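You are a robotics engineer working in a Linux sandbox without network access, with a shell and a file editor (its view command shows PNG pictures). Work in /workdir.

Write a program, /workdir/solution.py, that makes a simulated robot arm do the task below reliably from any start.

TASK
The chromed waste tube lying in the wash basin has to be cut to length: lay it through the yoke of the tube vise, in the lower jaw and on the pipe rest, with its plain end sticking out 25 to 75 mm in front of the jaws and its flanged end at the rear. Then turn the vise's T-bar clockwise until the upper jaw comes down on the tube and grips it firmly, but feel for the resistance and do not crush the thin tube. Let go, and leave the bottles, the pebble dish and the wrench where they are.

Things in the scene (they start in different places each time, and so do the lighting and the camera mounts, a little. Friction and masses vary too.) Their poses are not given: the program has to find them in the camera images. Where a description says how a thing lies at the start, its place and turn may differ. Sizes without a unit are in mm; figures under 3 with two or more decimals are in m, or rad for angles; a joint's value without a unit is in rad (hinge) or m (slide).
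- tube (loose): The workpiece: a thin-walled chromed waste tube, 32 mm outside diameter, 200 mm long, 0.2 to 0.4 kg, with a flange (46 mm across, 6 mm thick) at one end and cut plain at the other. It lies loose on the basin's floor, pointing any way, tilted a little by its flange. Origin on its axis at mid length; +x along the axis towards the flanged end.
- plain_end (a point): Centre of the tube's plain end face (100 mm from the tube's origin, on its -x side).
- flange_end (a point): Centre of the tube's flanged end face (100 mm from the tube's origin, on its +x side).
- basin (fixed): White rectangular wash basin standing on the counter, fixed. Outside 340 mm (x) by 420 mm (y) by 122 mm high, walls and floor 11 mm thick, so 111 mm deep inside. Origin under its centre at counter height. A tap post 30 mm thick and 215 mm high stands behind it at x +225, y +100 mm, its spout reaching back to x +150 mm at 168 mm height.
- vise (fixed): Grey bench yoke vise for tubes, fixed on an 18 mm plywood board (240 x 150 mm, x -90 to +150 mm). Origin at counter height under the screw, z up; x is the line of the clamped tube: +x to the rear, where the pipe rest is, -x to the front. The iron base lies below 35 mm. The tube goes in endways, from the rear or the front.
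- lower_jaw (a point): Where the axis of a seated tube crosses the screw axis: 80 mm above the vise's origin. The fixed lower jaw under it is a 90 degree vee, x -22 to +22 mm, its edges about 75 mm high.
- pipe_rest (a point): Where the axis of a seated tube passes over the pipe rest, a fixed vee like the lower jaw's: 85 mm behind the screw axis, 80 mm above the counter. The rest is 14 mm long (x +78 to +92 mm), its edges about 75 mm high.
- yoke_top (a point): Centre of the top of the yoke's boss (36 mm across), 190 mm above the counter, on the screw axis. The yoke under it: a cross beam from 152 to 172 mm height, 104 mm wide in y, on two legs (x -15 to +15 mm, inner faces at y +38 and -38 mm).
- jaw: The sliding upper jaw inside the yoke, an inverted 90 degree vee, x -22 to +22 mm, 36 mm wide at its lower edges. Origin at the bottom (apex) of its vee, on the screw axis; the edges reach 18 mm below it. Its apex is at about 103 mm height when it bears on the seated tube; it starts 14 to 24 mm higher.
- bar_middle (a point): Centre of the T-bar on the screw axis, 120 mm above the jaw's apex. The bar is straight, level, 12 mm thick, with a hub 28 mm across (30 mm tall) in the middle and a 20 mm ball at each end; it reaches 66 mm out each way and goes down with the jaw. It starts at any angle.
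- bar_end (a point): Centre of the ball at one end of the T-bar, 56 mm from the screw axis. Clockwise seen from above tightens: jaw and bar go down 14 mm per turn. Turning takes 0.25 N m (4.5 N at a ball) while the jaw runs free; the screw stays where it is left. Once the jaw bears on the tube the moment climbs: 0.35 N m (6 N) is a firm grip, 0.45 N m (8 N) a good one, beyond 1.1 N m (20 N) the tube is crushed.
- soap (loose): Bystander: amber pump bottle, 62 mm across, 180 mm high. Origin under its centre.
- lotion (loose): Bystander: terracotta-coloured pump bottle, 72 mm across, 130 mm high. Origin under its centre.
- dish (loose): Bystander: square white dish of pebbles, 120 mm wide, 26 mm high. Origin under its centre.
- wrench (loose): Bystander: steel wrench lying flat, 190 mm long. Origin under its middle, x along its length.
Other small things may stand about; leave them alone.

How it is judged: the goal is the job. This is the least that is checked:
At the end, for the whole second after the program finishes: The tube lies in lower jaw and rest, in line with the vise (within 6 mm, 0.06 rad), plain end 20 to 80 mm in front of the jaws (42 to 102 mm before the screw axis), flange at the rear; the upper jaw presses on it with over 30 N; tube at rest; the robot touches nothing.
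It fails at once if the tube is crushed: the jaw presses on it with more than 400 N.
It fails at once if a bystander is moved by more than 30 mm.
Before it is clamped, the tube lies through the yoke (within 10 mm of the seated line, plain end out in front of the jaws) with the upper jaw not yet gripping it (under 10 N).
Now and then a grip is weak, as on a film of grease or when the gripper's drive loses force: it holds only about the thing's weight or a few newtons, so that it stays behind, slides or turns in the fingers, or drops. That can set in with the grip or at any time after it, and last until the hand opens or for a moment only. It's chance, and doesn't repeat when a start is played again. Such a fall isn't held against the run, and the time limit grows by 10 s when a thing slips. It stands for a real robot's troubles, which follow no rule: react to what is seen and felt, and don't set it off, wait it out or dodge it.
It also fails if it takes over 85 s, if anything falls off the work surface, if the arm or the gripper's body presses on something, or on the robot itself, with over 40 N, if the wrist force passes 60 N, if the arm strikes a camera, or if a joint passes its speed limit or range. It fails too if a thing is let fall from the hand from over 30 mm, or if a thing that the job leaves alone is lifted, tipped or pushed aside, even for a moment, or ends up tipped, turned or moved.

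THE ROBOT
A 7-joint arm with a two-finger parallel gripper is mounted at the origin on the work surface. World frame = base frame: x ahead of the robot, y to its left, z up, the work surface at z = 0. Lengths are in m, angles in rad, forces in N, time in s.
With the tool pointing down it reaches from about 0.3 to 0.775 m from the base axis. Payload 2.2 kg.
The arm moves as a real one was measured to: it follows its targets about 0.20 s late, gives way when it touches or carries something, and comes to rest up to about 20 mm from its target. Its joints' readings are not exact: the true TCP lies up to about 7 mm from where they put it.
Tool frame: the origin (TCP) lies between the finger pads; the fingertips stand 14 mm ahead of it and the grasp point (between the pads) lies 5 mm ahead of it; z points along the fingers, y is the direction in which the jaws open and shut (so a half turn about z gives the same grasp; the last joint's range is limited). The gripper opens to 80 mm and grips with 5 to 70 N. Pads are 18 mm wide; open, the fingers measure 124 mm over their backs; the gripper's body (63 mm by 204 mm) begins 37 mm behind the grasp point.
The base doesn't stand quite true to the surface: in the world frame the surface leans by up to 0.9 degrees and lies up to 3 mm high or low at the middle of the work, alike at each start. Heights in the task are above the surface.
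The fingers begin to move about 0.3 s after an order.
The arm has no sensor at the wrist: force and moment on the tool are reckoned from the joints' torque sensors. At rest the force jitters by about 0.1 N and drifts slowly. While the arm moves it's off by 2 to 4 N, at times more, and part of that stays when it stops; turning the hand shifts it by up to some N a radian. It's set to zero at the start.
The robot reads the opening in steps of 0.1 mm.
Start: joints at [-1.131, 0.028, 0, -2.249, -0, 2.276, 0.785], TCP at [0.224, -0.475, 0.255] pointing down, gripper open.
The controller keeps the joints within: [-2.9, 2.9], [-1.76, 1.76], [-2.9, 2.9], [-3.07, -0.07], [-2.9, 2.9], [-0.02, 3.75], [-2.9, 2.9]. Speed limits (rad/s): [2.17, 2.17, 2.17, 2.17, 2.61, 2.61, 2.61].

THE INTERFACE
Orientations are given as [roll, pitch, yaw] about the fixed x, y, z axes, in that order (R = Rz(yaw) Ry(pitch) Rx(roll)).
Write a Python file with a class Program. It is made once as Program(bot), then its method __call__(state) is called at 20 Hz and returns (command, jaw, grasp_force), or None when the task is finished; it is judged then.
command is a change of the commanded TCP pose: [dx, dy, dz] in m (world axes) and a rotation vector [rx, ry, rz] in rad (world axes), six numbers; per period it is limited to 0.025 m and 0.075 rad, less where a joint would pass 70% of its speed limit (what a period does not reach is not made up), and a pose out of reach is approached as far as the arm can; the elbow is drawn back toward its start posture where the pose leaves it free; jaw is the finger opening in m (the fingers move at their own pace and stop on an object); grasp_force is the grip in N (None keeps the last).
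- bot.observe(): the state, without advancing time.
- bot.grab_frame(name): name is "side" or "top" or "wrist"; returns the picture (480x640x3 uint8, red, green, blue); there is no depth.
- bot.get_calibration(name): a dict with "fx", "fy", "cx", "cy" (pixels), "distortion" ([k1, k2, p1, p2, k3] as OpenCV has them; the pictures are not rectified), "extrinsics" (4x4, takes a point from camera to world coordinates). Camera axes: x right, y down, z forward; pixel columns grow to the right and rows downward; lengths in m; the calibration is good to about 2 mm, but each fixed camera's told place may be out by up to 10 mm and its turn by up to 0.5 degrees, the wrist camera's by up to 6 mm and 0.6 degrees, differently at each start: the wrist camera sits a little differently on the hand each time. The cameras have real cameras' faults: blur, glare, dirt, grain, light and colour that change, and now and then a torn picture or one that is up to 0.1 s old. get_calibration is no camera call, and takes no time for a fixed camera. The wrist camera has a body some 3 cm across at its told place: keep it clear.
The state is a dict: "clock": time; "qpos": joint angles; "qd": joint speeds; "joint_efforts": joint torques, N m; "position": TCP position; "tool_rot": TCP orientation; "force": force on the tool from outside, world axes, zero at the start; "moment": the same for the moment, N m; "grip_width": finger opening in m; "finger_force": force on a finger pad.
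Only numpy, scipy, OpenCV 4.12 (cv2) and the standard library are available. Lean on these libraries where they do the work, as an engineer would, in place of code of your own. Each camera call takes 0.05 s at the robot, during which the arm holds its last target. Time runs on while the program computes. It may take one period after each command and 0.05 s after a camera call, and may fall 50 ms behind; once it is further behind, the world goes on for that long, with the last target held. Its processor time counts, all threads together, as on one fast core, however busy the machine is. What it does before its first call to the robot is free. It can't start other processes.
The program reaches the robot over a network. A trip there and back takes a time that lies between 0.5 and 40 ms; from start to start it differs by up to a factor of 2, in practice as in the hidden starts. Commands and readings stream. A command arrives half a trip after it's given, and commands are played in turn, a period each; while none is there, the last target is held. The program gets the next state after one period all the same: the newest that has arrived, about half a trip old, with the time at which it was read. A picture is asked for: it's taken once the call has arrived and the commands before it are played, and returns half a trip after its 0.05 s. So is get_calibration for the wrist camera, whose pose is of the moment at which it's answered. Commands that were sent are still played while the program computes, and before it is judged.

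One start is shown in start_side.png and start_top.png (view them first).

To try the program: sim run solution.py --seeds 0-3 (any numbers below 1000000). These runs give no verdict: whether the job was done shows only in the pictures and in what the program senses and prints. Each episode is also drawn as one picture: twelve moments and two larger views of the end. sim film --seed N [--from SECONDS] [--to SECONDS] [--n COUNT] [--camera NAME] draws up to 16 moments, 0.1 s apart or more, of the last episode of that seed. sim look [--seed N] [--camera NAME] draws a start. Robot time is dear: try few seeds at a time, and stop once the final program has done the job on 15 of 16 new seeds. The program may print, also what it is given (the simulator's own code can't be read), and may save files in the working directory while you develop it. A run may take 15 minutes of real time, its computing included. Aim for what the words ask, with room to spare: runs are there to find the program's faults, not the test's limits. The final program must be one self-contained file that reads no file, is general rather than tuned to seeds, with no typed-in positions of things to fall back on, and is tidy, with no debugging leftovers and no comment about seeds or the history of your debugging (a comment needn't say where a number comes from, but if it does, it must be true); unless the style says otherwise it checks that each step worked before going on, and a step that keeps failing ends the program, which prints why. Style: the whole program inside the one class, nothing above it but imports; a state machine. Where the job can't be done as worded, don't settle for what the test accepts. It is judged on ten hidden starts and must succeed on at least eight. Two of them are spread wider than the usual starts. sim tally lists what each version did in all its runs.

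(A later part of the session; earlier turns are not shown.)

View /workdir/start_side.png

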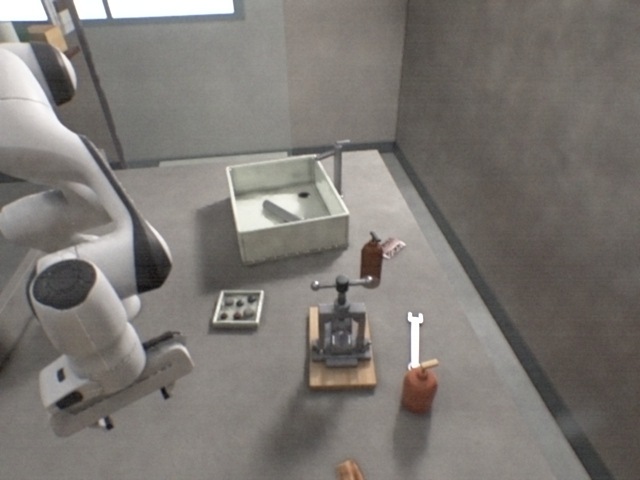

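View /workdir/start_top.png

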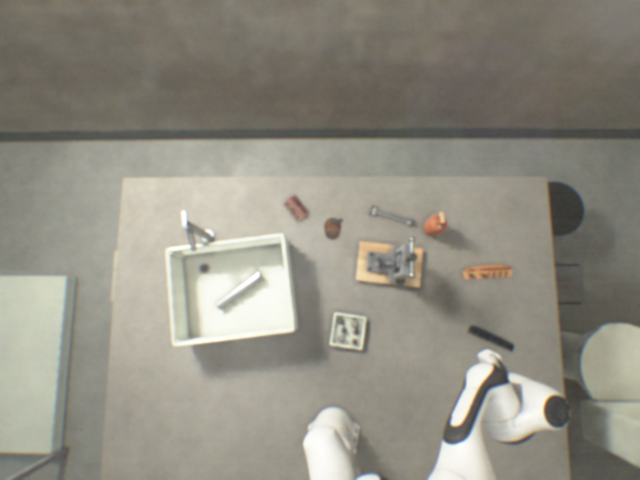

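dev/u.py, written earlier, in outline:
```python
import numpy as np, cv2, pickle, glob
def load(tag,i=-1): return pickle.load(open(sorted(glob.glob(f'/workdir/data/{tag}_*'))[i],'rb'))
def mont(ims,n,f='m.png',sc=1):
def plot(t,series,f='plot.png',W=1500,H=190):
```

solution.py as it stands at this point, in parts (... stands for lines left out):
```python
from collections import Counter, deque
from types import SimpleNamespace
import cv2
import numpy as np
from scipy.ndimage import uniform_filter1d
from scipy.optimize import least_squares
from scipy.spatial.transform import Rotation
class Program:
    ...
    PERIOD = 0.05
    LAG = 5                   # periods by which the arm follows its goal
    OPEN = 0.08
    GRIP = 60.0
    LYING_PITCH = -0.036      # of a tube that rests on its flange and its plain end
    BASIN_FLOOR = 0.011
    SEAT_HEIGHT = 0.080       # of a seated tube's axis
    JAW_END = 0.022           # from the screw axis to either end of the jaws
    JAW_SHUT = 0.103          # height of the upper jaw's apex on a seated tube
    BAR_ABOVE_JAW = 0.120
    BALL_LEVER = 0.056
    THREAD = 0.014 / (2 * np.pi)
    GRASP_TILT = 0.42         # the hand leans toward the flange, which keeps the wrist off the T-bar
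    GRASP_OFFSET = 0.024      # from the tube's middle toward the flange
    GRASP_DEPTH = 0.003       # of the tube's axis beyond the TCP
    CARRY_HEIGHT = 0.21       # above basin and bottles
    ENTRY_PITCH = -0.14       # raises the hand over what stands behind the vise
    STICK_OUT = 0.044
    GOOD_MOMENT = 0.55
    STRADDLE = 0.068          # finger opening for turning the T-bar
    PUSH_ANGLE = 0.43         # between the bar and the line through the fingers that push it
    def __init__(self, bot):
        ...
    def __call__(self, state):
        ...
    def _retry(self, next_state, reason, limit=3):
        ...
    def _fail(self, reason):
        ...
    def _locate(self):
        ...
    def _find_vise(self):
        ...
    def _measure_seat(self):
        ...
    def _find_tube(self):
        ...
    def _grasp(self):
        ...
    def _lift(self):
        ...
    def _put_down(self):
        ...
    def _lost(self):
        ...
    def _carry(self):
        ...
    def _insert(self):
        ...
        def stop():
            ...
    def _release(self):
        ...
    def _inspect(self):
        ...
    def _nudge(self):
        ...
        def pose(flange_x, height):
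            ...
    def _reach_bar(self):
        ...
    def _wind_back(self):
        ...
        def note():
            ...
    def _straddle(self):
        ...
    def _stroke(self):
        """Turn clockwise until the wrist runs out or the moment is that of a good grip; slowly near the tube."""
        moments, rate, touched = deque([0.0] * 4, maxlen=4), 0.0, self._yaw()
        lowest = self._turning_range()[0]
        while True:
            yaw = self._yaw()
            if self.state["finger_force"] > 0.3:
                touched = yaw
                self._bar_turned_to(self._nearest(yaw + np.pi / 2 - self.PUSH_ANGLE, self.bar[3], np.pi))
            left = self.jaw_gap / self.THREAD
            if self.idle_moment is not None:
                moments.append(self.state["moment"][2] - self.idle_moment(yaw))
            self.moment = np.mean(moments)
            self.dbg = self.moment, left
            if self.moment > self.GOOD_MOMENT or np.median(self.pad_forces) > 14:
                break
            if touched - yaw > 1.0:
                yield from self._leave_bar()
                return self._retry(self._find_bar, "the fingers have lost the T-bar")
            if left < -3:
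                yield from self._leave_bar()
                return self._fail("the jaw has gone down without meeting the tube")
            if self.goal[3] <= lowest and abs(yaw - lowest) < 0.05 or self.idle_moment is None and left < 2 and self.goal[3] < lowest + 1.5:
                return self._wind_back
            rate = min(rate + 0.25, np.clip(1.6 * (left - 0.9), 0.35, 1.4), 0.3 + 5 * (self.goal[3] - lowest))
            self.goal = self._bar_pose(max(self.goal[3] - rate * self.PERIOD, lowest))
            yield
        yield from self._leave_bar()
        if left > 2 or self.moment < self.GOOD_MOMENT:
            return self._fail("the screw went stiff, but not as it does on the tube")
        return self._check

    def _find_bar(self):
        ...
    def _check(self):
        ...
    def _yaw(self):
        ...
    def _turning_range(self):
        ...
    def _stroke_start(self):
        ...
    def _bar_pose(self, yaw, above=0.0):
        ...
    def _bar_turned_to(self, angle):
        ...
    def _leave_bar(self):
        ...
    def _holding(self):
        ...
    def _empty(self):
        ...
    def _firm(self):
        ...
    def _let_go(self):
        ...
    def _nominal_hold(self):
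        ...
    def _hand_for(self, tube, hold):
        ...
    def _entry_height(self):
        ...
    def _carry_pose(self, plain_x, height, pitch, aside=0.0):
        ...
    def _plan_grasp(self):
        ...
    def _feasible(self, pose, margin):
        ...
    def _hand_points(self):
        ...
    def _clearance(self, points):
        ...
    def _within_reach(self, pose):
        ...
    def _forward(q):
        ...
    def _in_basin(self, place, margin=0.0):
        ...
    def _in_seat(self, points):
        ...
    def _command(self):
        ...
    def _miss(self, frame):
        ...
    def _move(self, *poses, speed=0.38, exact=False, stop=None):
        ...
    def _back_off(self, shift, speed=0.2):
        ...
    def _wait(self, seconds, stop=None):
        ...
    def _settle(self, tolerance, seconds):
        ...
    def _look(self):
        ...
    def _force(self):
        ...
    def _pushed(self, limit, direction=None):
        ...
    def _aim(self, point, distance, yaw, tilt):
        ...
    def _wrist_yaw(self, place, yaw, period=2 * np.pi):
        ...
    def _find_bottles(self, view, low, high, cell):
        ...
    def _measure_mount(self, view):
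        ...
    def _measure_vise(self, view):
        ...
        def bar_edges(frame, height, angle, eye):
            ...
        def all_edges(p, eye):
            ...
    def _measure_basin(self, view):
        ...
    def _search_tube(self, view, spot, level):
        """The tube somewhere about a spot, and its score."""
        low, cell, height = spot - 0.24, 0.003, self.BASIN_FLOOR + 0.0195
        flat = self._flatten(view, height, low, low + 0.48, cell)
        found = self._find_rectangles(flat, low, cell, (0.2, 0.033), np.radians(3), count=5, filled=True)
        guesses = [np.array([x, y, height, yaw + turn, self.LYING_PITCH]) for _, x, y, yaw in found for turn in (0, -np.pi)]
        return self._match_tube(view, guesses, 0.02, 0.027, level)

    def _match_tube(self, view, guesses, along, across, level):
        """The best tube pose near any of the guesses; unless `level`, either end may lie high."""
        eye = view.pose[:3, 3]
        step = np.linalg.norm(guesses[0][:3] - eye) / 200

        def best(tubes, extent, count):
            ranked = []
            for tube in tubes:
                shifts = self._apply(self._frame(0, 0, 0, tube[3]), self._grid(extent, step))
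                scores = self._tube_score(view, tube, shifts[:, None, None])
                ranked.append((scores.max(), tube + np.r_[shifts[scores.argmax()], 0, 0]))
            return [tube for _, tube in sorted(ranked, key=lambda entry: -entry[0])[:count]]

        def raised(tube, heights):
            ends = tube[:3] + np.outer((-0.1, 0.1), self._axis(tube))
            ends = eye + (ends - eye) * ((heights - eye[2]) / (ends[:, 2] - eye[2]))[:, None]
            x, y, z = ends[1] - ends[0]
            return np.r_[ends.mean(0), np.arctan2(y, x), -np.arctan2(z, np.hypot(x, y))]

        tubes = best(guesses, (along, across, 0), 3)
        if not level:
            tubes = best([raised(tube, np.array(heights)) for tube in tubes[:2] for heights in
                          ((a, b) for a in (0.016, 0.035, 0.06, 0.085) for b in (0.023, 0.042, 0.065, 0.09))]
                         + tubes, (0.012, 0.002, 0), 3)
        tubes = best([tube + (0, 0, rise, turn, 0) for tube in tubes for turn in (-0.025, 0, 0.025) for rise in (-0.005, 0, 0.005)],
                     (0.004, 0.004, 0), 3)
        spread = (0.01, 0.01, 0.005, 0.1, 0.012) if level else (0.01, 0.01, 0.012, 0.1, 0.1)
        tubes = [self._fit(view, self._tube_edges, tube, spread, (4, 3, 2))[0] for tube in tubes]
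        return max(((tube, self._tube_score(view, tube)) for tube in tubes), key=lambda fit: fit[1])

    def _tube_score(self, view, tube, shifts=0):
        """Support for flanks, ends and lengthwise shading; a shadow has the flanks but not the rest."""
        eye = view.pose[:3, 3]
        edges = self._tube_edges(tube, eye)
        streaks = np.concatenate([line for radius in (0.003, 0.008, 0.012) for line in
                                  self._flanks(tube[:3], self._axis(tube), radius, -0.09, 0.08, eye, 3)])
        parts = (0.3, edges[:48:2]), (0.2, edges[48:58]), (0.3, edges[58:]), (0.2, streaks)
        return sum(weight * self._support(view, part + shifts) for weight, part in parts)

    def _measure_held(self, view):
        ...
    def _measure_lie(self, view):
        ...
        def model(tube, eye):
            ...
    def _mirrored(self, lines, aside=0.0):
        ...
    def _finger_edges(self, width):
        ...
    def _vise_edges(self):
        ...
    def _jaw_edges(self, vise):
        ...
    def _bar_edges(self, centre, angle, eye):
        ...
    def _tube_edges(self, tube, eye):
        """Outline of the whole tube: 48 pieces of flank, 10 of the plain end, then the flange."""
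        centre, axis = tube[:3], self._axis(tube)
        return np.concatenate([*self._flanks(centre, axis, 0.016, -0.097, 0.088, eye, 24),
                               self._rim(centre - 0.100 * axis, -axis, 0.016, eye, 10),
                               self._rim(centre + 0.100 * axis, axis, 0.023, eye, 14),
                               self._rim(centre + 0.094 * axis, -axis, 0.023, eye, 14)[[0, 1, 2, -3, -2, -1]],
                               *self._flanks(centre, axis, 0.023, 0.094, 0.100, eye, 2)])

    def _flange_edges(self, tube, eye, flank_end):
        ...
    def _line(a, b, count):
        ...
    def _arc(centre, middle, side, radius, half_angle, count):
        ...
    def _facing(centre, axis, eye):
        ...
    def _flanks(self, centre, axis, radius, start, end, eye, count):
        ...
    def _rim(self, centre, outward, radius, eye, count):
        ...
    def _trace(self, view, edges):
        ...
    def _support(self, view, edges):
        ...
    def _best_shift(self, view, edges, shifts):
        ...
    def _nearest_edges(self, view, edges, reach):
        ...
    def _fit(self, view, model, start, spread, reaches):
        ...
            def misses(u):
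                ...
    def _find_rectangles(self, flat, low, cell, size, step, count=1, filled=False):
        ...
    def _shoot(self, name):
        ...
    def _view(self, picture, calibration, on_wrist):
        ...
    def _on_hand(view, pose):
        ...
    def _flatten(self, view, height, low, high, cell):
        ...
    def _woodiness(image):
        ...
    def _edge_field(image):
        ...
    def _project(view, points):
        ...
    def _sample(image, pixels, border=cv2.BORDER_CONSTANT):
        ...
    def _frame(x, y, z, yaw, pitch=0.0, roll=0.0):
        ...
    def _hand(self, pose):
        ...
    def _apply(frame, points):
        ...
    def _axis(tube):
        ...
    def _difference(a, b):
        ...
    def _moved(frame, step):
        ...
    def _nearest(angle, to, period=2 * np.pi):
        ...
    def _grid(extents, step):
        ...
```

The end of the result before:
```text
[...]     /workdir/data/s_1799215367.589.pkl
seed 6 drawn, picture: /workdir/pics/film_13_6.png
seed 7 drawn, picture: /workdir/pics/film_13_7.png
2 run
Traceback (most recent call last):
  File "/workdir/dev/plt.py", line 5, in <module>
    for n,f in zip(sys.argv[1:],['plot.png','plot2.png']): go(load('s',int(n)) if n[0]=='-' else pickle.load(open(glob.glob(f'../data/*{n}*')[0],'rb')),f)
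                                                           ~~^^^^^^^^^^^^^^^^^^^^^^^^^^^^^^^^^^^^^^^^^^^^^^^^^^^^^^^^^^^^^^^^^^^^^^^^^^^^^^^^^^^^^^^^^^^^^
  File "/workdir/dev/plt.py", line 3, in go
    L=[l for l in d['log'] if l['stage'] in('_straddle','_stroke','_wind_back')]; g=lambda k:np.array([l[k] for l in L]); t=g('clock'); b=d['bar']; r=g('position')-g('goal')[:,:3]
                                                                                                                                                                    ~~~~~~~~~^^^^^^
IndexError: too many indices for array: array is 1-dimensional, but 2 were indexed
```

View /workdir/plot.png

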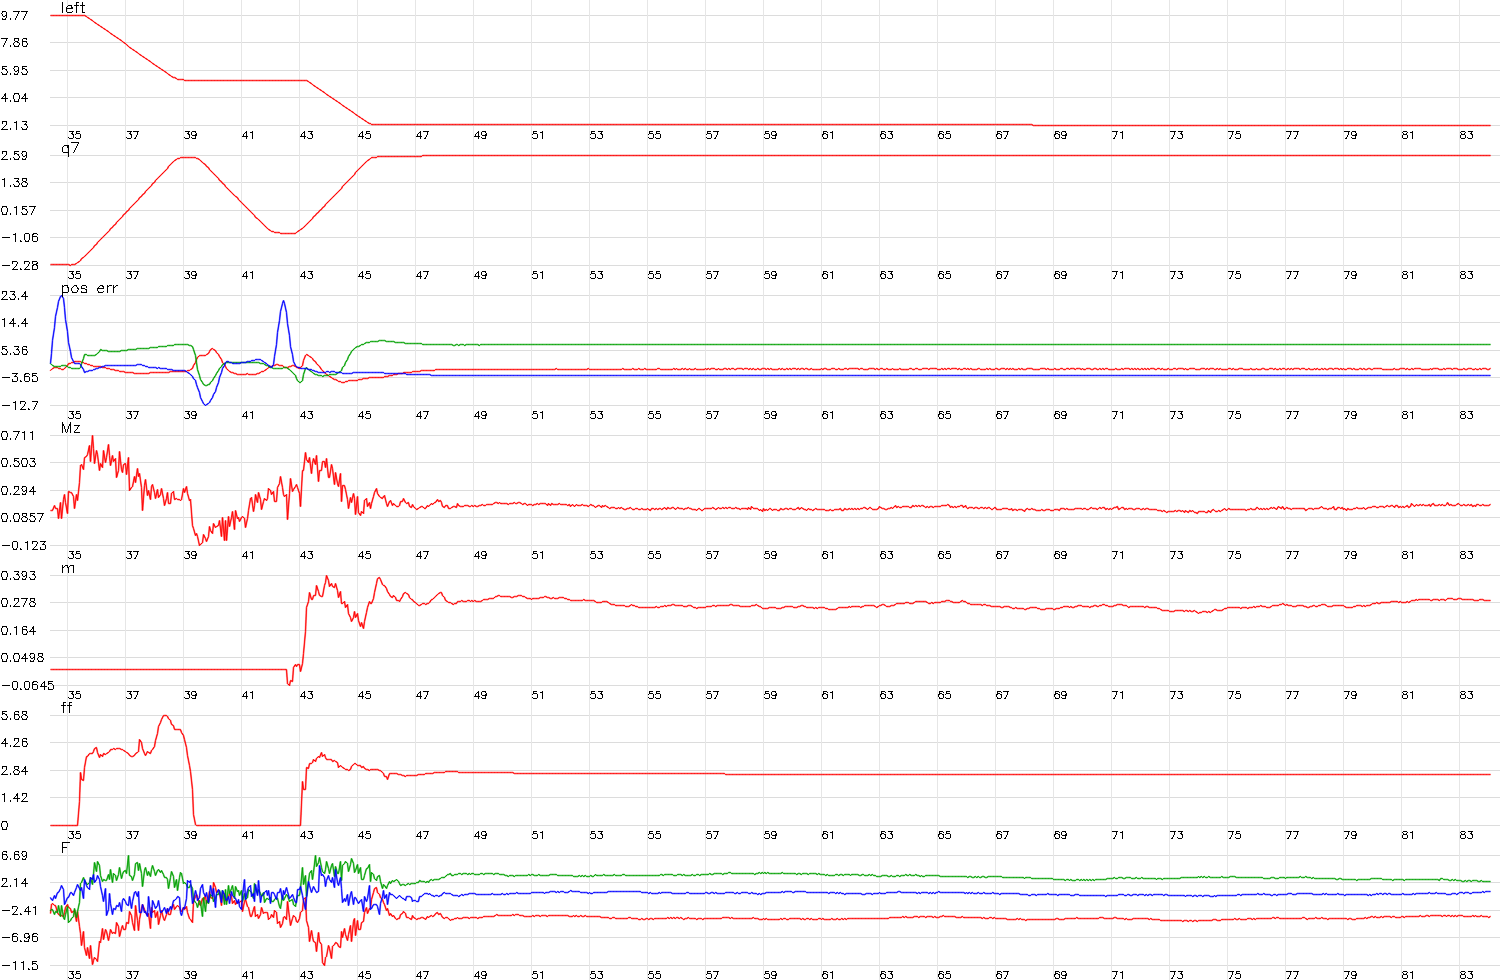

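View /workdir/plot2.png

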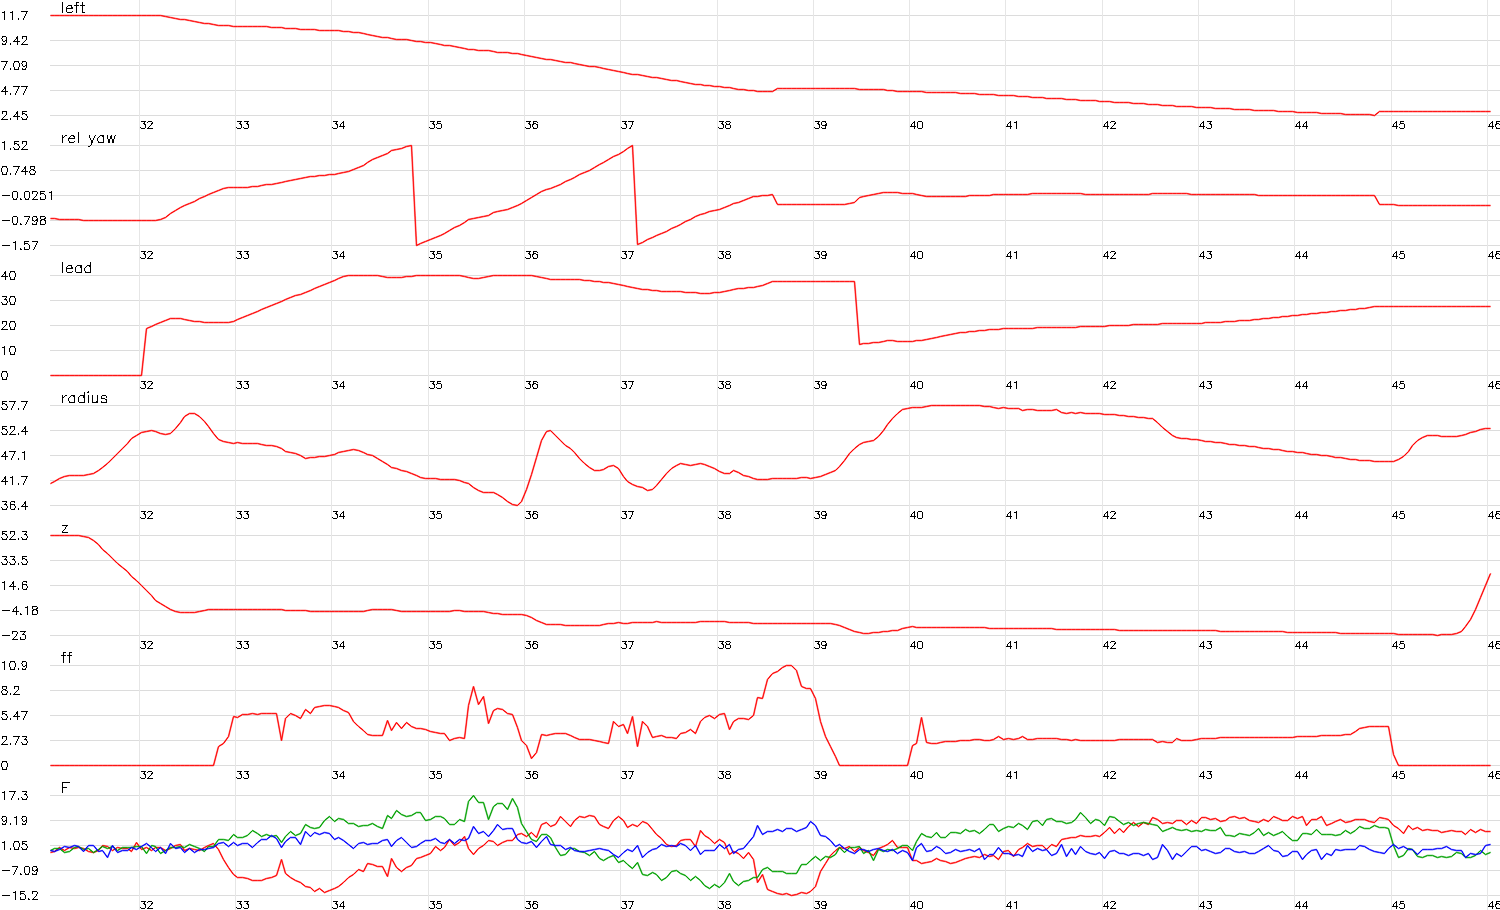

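```bash
cd /workdir/dev; python3 -c "
from u import *
d=load('s',-2); S=d['shots']; print([s['name'] for s in S]); mont([s['im'] for s in S[3:7]],2,sc=1.4)"
```

View /workdir/m.png

```text
['_locate', '_find_vise', '_measure_seat', '_find_tube', '_grasp', '_grasp', '_lift', '_grasp', '_lift', '_grasp', '_lift', '_grasp', '_lift']
```

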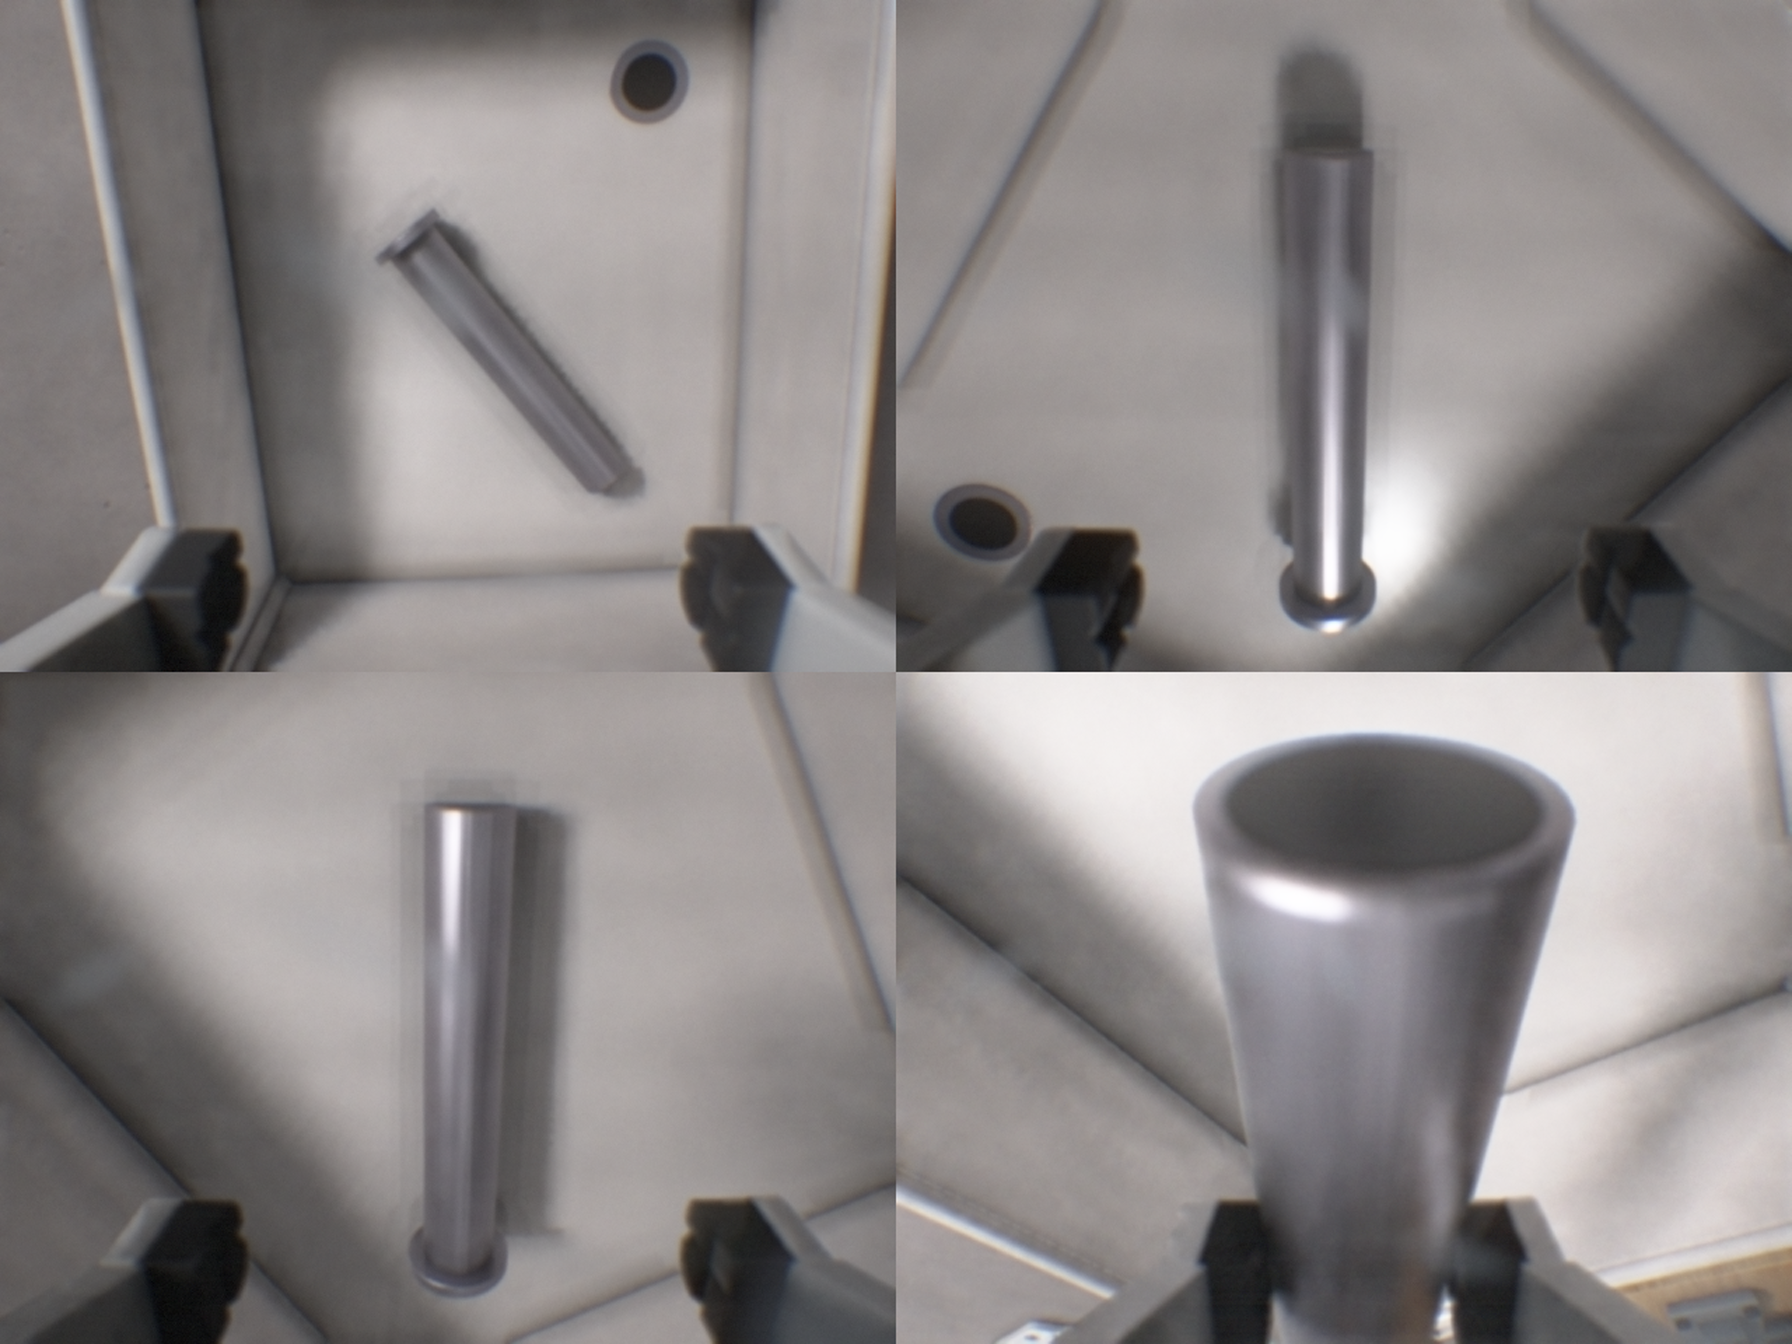

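```bash
cd /workdir; python3 - <<'E'
s=open('solution.py').read()
def rep(a,b):
    global s
    assert s.count(a)==1,(s.count(a),a); s=s.replace(a,b)
rep("""        guesses = [np.array([x, y, height, yaw + turn, self.LYING_PITCH]) for _, x, y, yaw in found for turn in (0, -np.pi)]
        return self._match_tube(view, guesses, 0.02, 0.027, level)""","""        guesses = [np.array([x, y, height, yaw + turn, self.LYING_PITCH]) for _, x, y, yaw in found for turn in (-0.045, 0, 0.045)]
        return self._match_tube(view, guesses, 0.02, 0.027, level)""")
rep("count=5, filled","count=3 if level else 6, filled")
rep('''near any of the guesses; unless `level`''','''near any of the guesses, either way round; unless `level`''')
a=s.index("        tubes = best(guesses, (along, across, 0), 3)"); b=s.index("        spread = (0.01, 0.01, 0.005, 0.1, 0.012)")
s=s[:a]+'''        turned = [np.r_[tube[:3], tube[3] - np.pi, 2 * self.LYING_PITCH - tube[4]] for tube in guesses]
        tubes = best(guesses, (along, across, 0), 2) + best(turned, (along, across, 0), 2)
        if not level:
            tubes = best(tubes + [raised(tube, np.array([plain, flange])) for tube in tubes
                                  for plain in (0.016, 0.035, 0.06, 0.085) for flange in (0.023, 0.042, 0.065, 0.09)],
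                         (0.012, 0.002, 0), 4)
        tubes = [best([tube + (0, 0, rise, turn, 0) for turn in (-0.03, -0.015, 0, 0.015, 0.03) for rise in (-0.005, 0, 0.005)],
                      (0.005, 0.004, 0), 1)[0] for tube in tubes]
'''+s[b:]
rep("""        parts = (0.3, edges[:48:2]), (0.2, edges[48:58]), (0.3, edges[58:]), (0.2, streaks)""",
"""        parts = (0.3, edges[:48:2]), (0.15, edges[48:58]), (0.15, edges[58:66]), (0.25, edges[66:]), (0.15, streaks)""")
rep('''48 pieces of flank, 10 of the plain end, then the flange."""
        centre, axis = tube[:3], self._axis(tube)
''','''48 pieces of flank, 10 of the plain end, 8 of the flanged end, then the flange's ears."""
        centre, axis = tube[:3], self._axis(tube)
        face = self._rim(centre + 0.100 * axis, axis, 0.023, eye, 14)
        back = self._rim(centre + 0.094 * axis, -axis, 0.023, eye, 14)
''')
rep("""                               self._rim(centre + 0.100 * axis, axis, 0.023, eye, 14),
                               self._rim(centre + 0.094 * axis, -axis, 0.023, eye, 14)[[0, 1, 2, -3, -2, -1]],
""","""                               face[3:-3], face[:3], face[-3:], back[:3], back[-3:],
""")
# stroke end
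rep("""            if self.goal[3] <= lowest and abs(yaw - lowest) < 0.05 or self.idle_moment is None and left < 2 and self.goal[3] < lowest + 1.5:
                return self._wind_back
            rate = min(rate + 0.25, np.clip(1.6 * (left - 0.9), 0.35, 1.4), 0.3 + 5 * (self.goal[3] - lowest))
""","""            spent += self.goal[3] <= lowest
            if spent > 3:
                return self._wind_back
            rate = min(rate + 0.3, np.clip(1.6 * (left - 0.9), 0.35, 1.45), 0.4 + 6 * (self.goal[3] - lowest))
""")
rep("moments, rate, touched = deque([0.0] * 4, maxlen=4), 0.0, self._yaw()","moments, rate, spent, touched = deque([0.0] * 5, maxlen=5), 0.0, 0, self._yaw()")
rep("        lowest = self._turning_range()[0]\n","        lowest = self._turning_range()[0]\n        self.trim[5] = 0\n")
rep("            self.dbg = self.moment, left\n","")
open('solution.py','w').write(s)
E
cd dev; cat > tt.py <<'E'
import sys; sys.path.insert(0,'..')
from u import *; from solution import Program; import time
ims=[]; lev=len(sys.argv)<3
for f in sorted(glob.glob('../data/s_*'))[int(sys.argv[1]):]:
    d=pickle.load(open(f,'rb')); P=Program(None); P.mount=d['mount']; out=[]
    for S in [s for s in d['shots'] if s['name'] in('_find_tube','_grasp')][:3]:
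        P.state=S['st']; P.mount_shift=S['shift']; v=P._view(S['im'],S['c'],True); t0=time.process_time()
        t,sc=P._search_tube(v,S['basin'][:2],lev) if S['name']=='_find_tube' else P._match_tube(v,[S['tube']],.014,.014,lev)
        out.append('%s %.2f (%.2fs)'%(np.round(t,3),sc,time.process_time()-t0)); ims.append(draw(P,v,P._tube_edges(t,v.pose[:3,3]),sc=1)[:,100:540])
    print(f[-11:],*out)
mont(ims,7,sc=.62)
E
python3 tt.py 0
```

View /workdir/m.png

```text
167.648.pkl [ 0.544  0.255  0.035  0.028 -0.036] 0.68 (0.36s) [ 0.545  0.258  0.032  0.035 -0.04 ] 0.82 (0.06s) [ 0.543  0.263  0.034  1.588 -0.035] 0.79 (0.06s)
168.009.pkl [ 0.558  0.287  0.035 -0.221 -0.037] 0.73 (0.36s) [ 0.557  0.289  0.032 -0.216 -0.041] 0.78 (0.07s) [ 0.542  0.255  0.033  1.316 -0.037] 0.74 (0.06s)
168.307.pkl [ 0.569  0.344  0.032  2.168 -0.035] 0.60 (0.38s) [ 0.575  0.351  0.04   2.129 -0.037] 0.49 (0.07s)
180.417.pkl [ 0.457  0.348  0.03   1.431 -0.036] 0.42 (0.40s) [ 0.454  0.349  0.034 -1.702 -0.033] 0.66 (0.06s) [ 0.501  0.288  0.035 -3.389 -0.033] 0.67 (0.06s)
345.676.pkl [ 0.569  0.344  0.034  2.168 -0.036] 0.60 (0.40s) [ 0.569  0.346  0.033 -4.109 -0.037] 0.68 (0.06s) [ 0.554  0.356  0.034 -2.149 -0.035] 0.75 (0.07s)
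367.589.pkl [ 0.51   0.319  0.035 -1.447 -0.036] 0.67 (0.40s) [ 0.507  0.322  0.033 -1.443 -0.033] 0.73 (0.07s)
```

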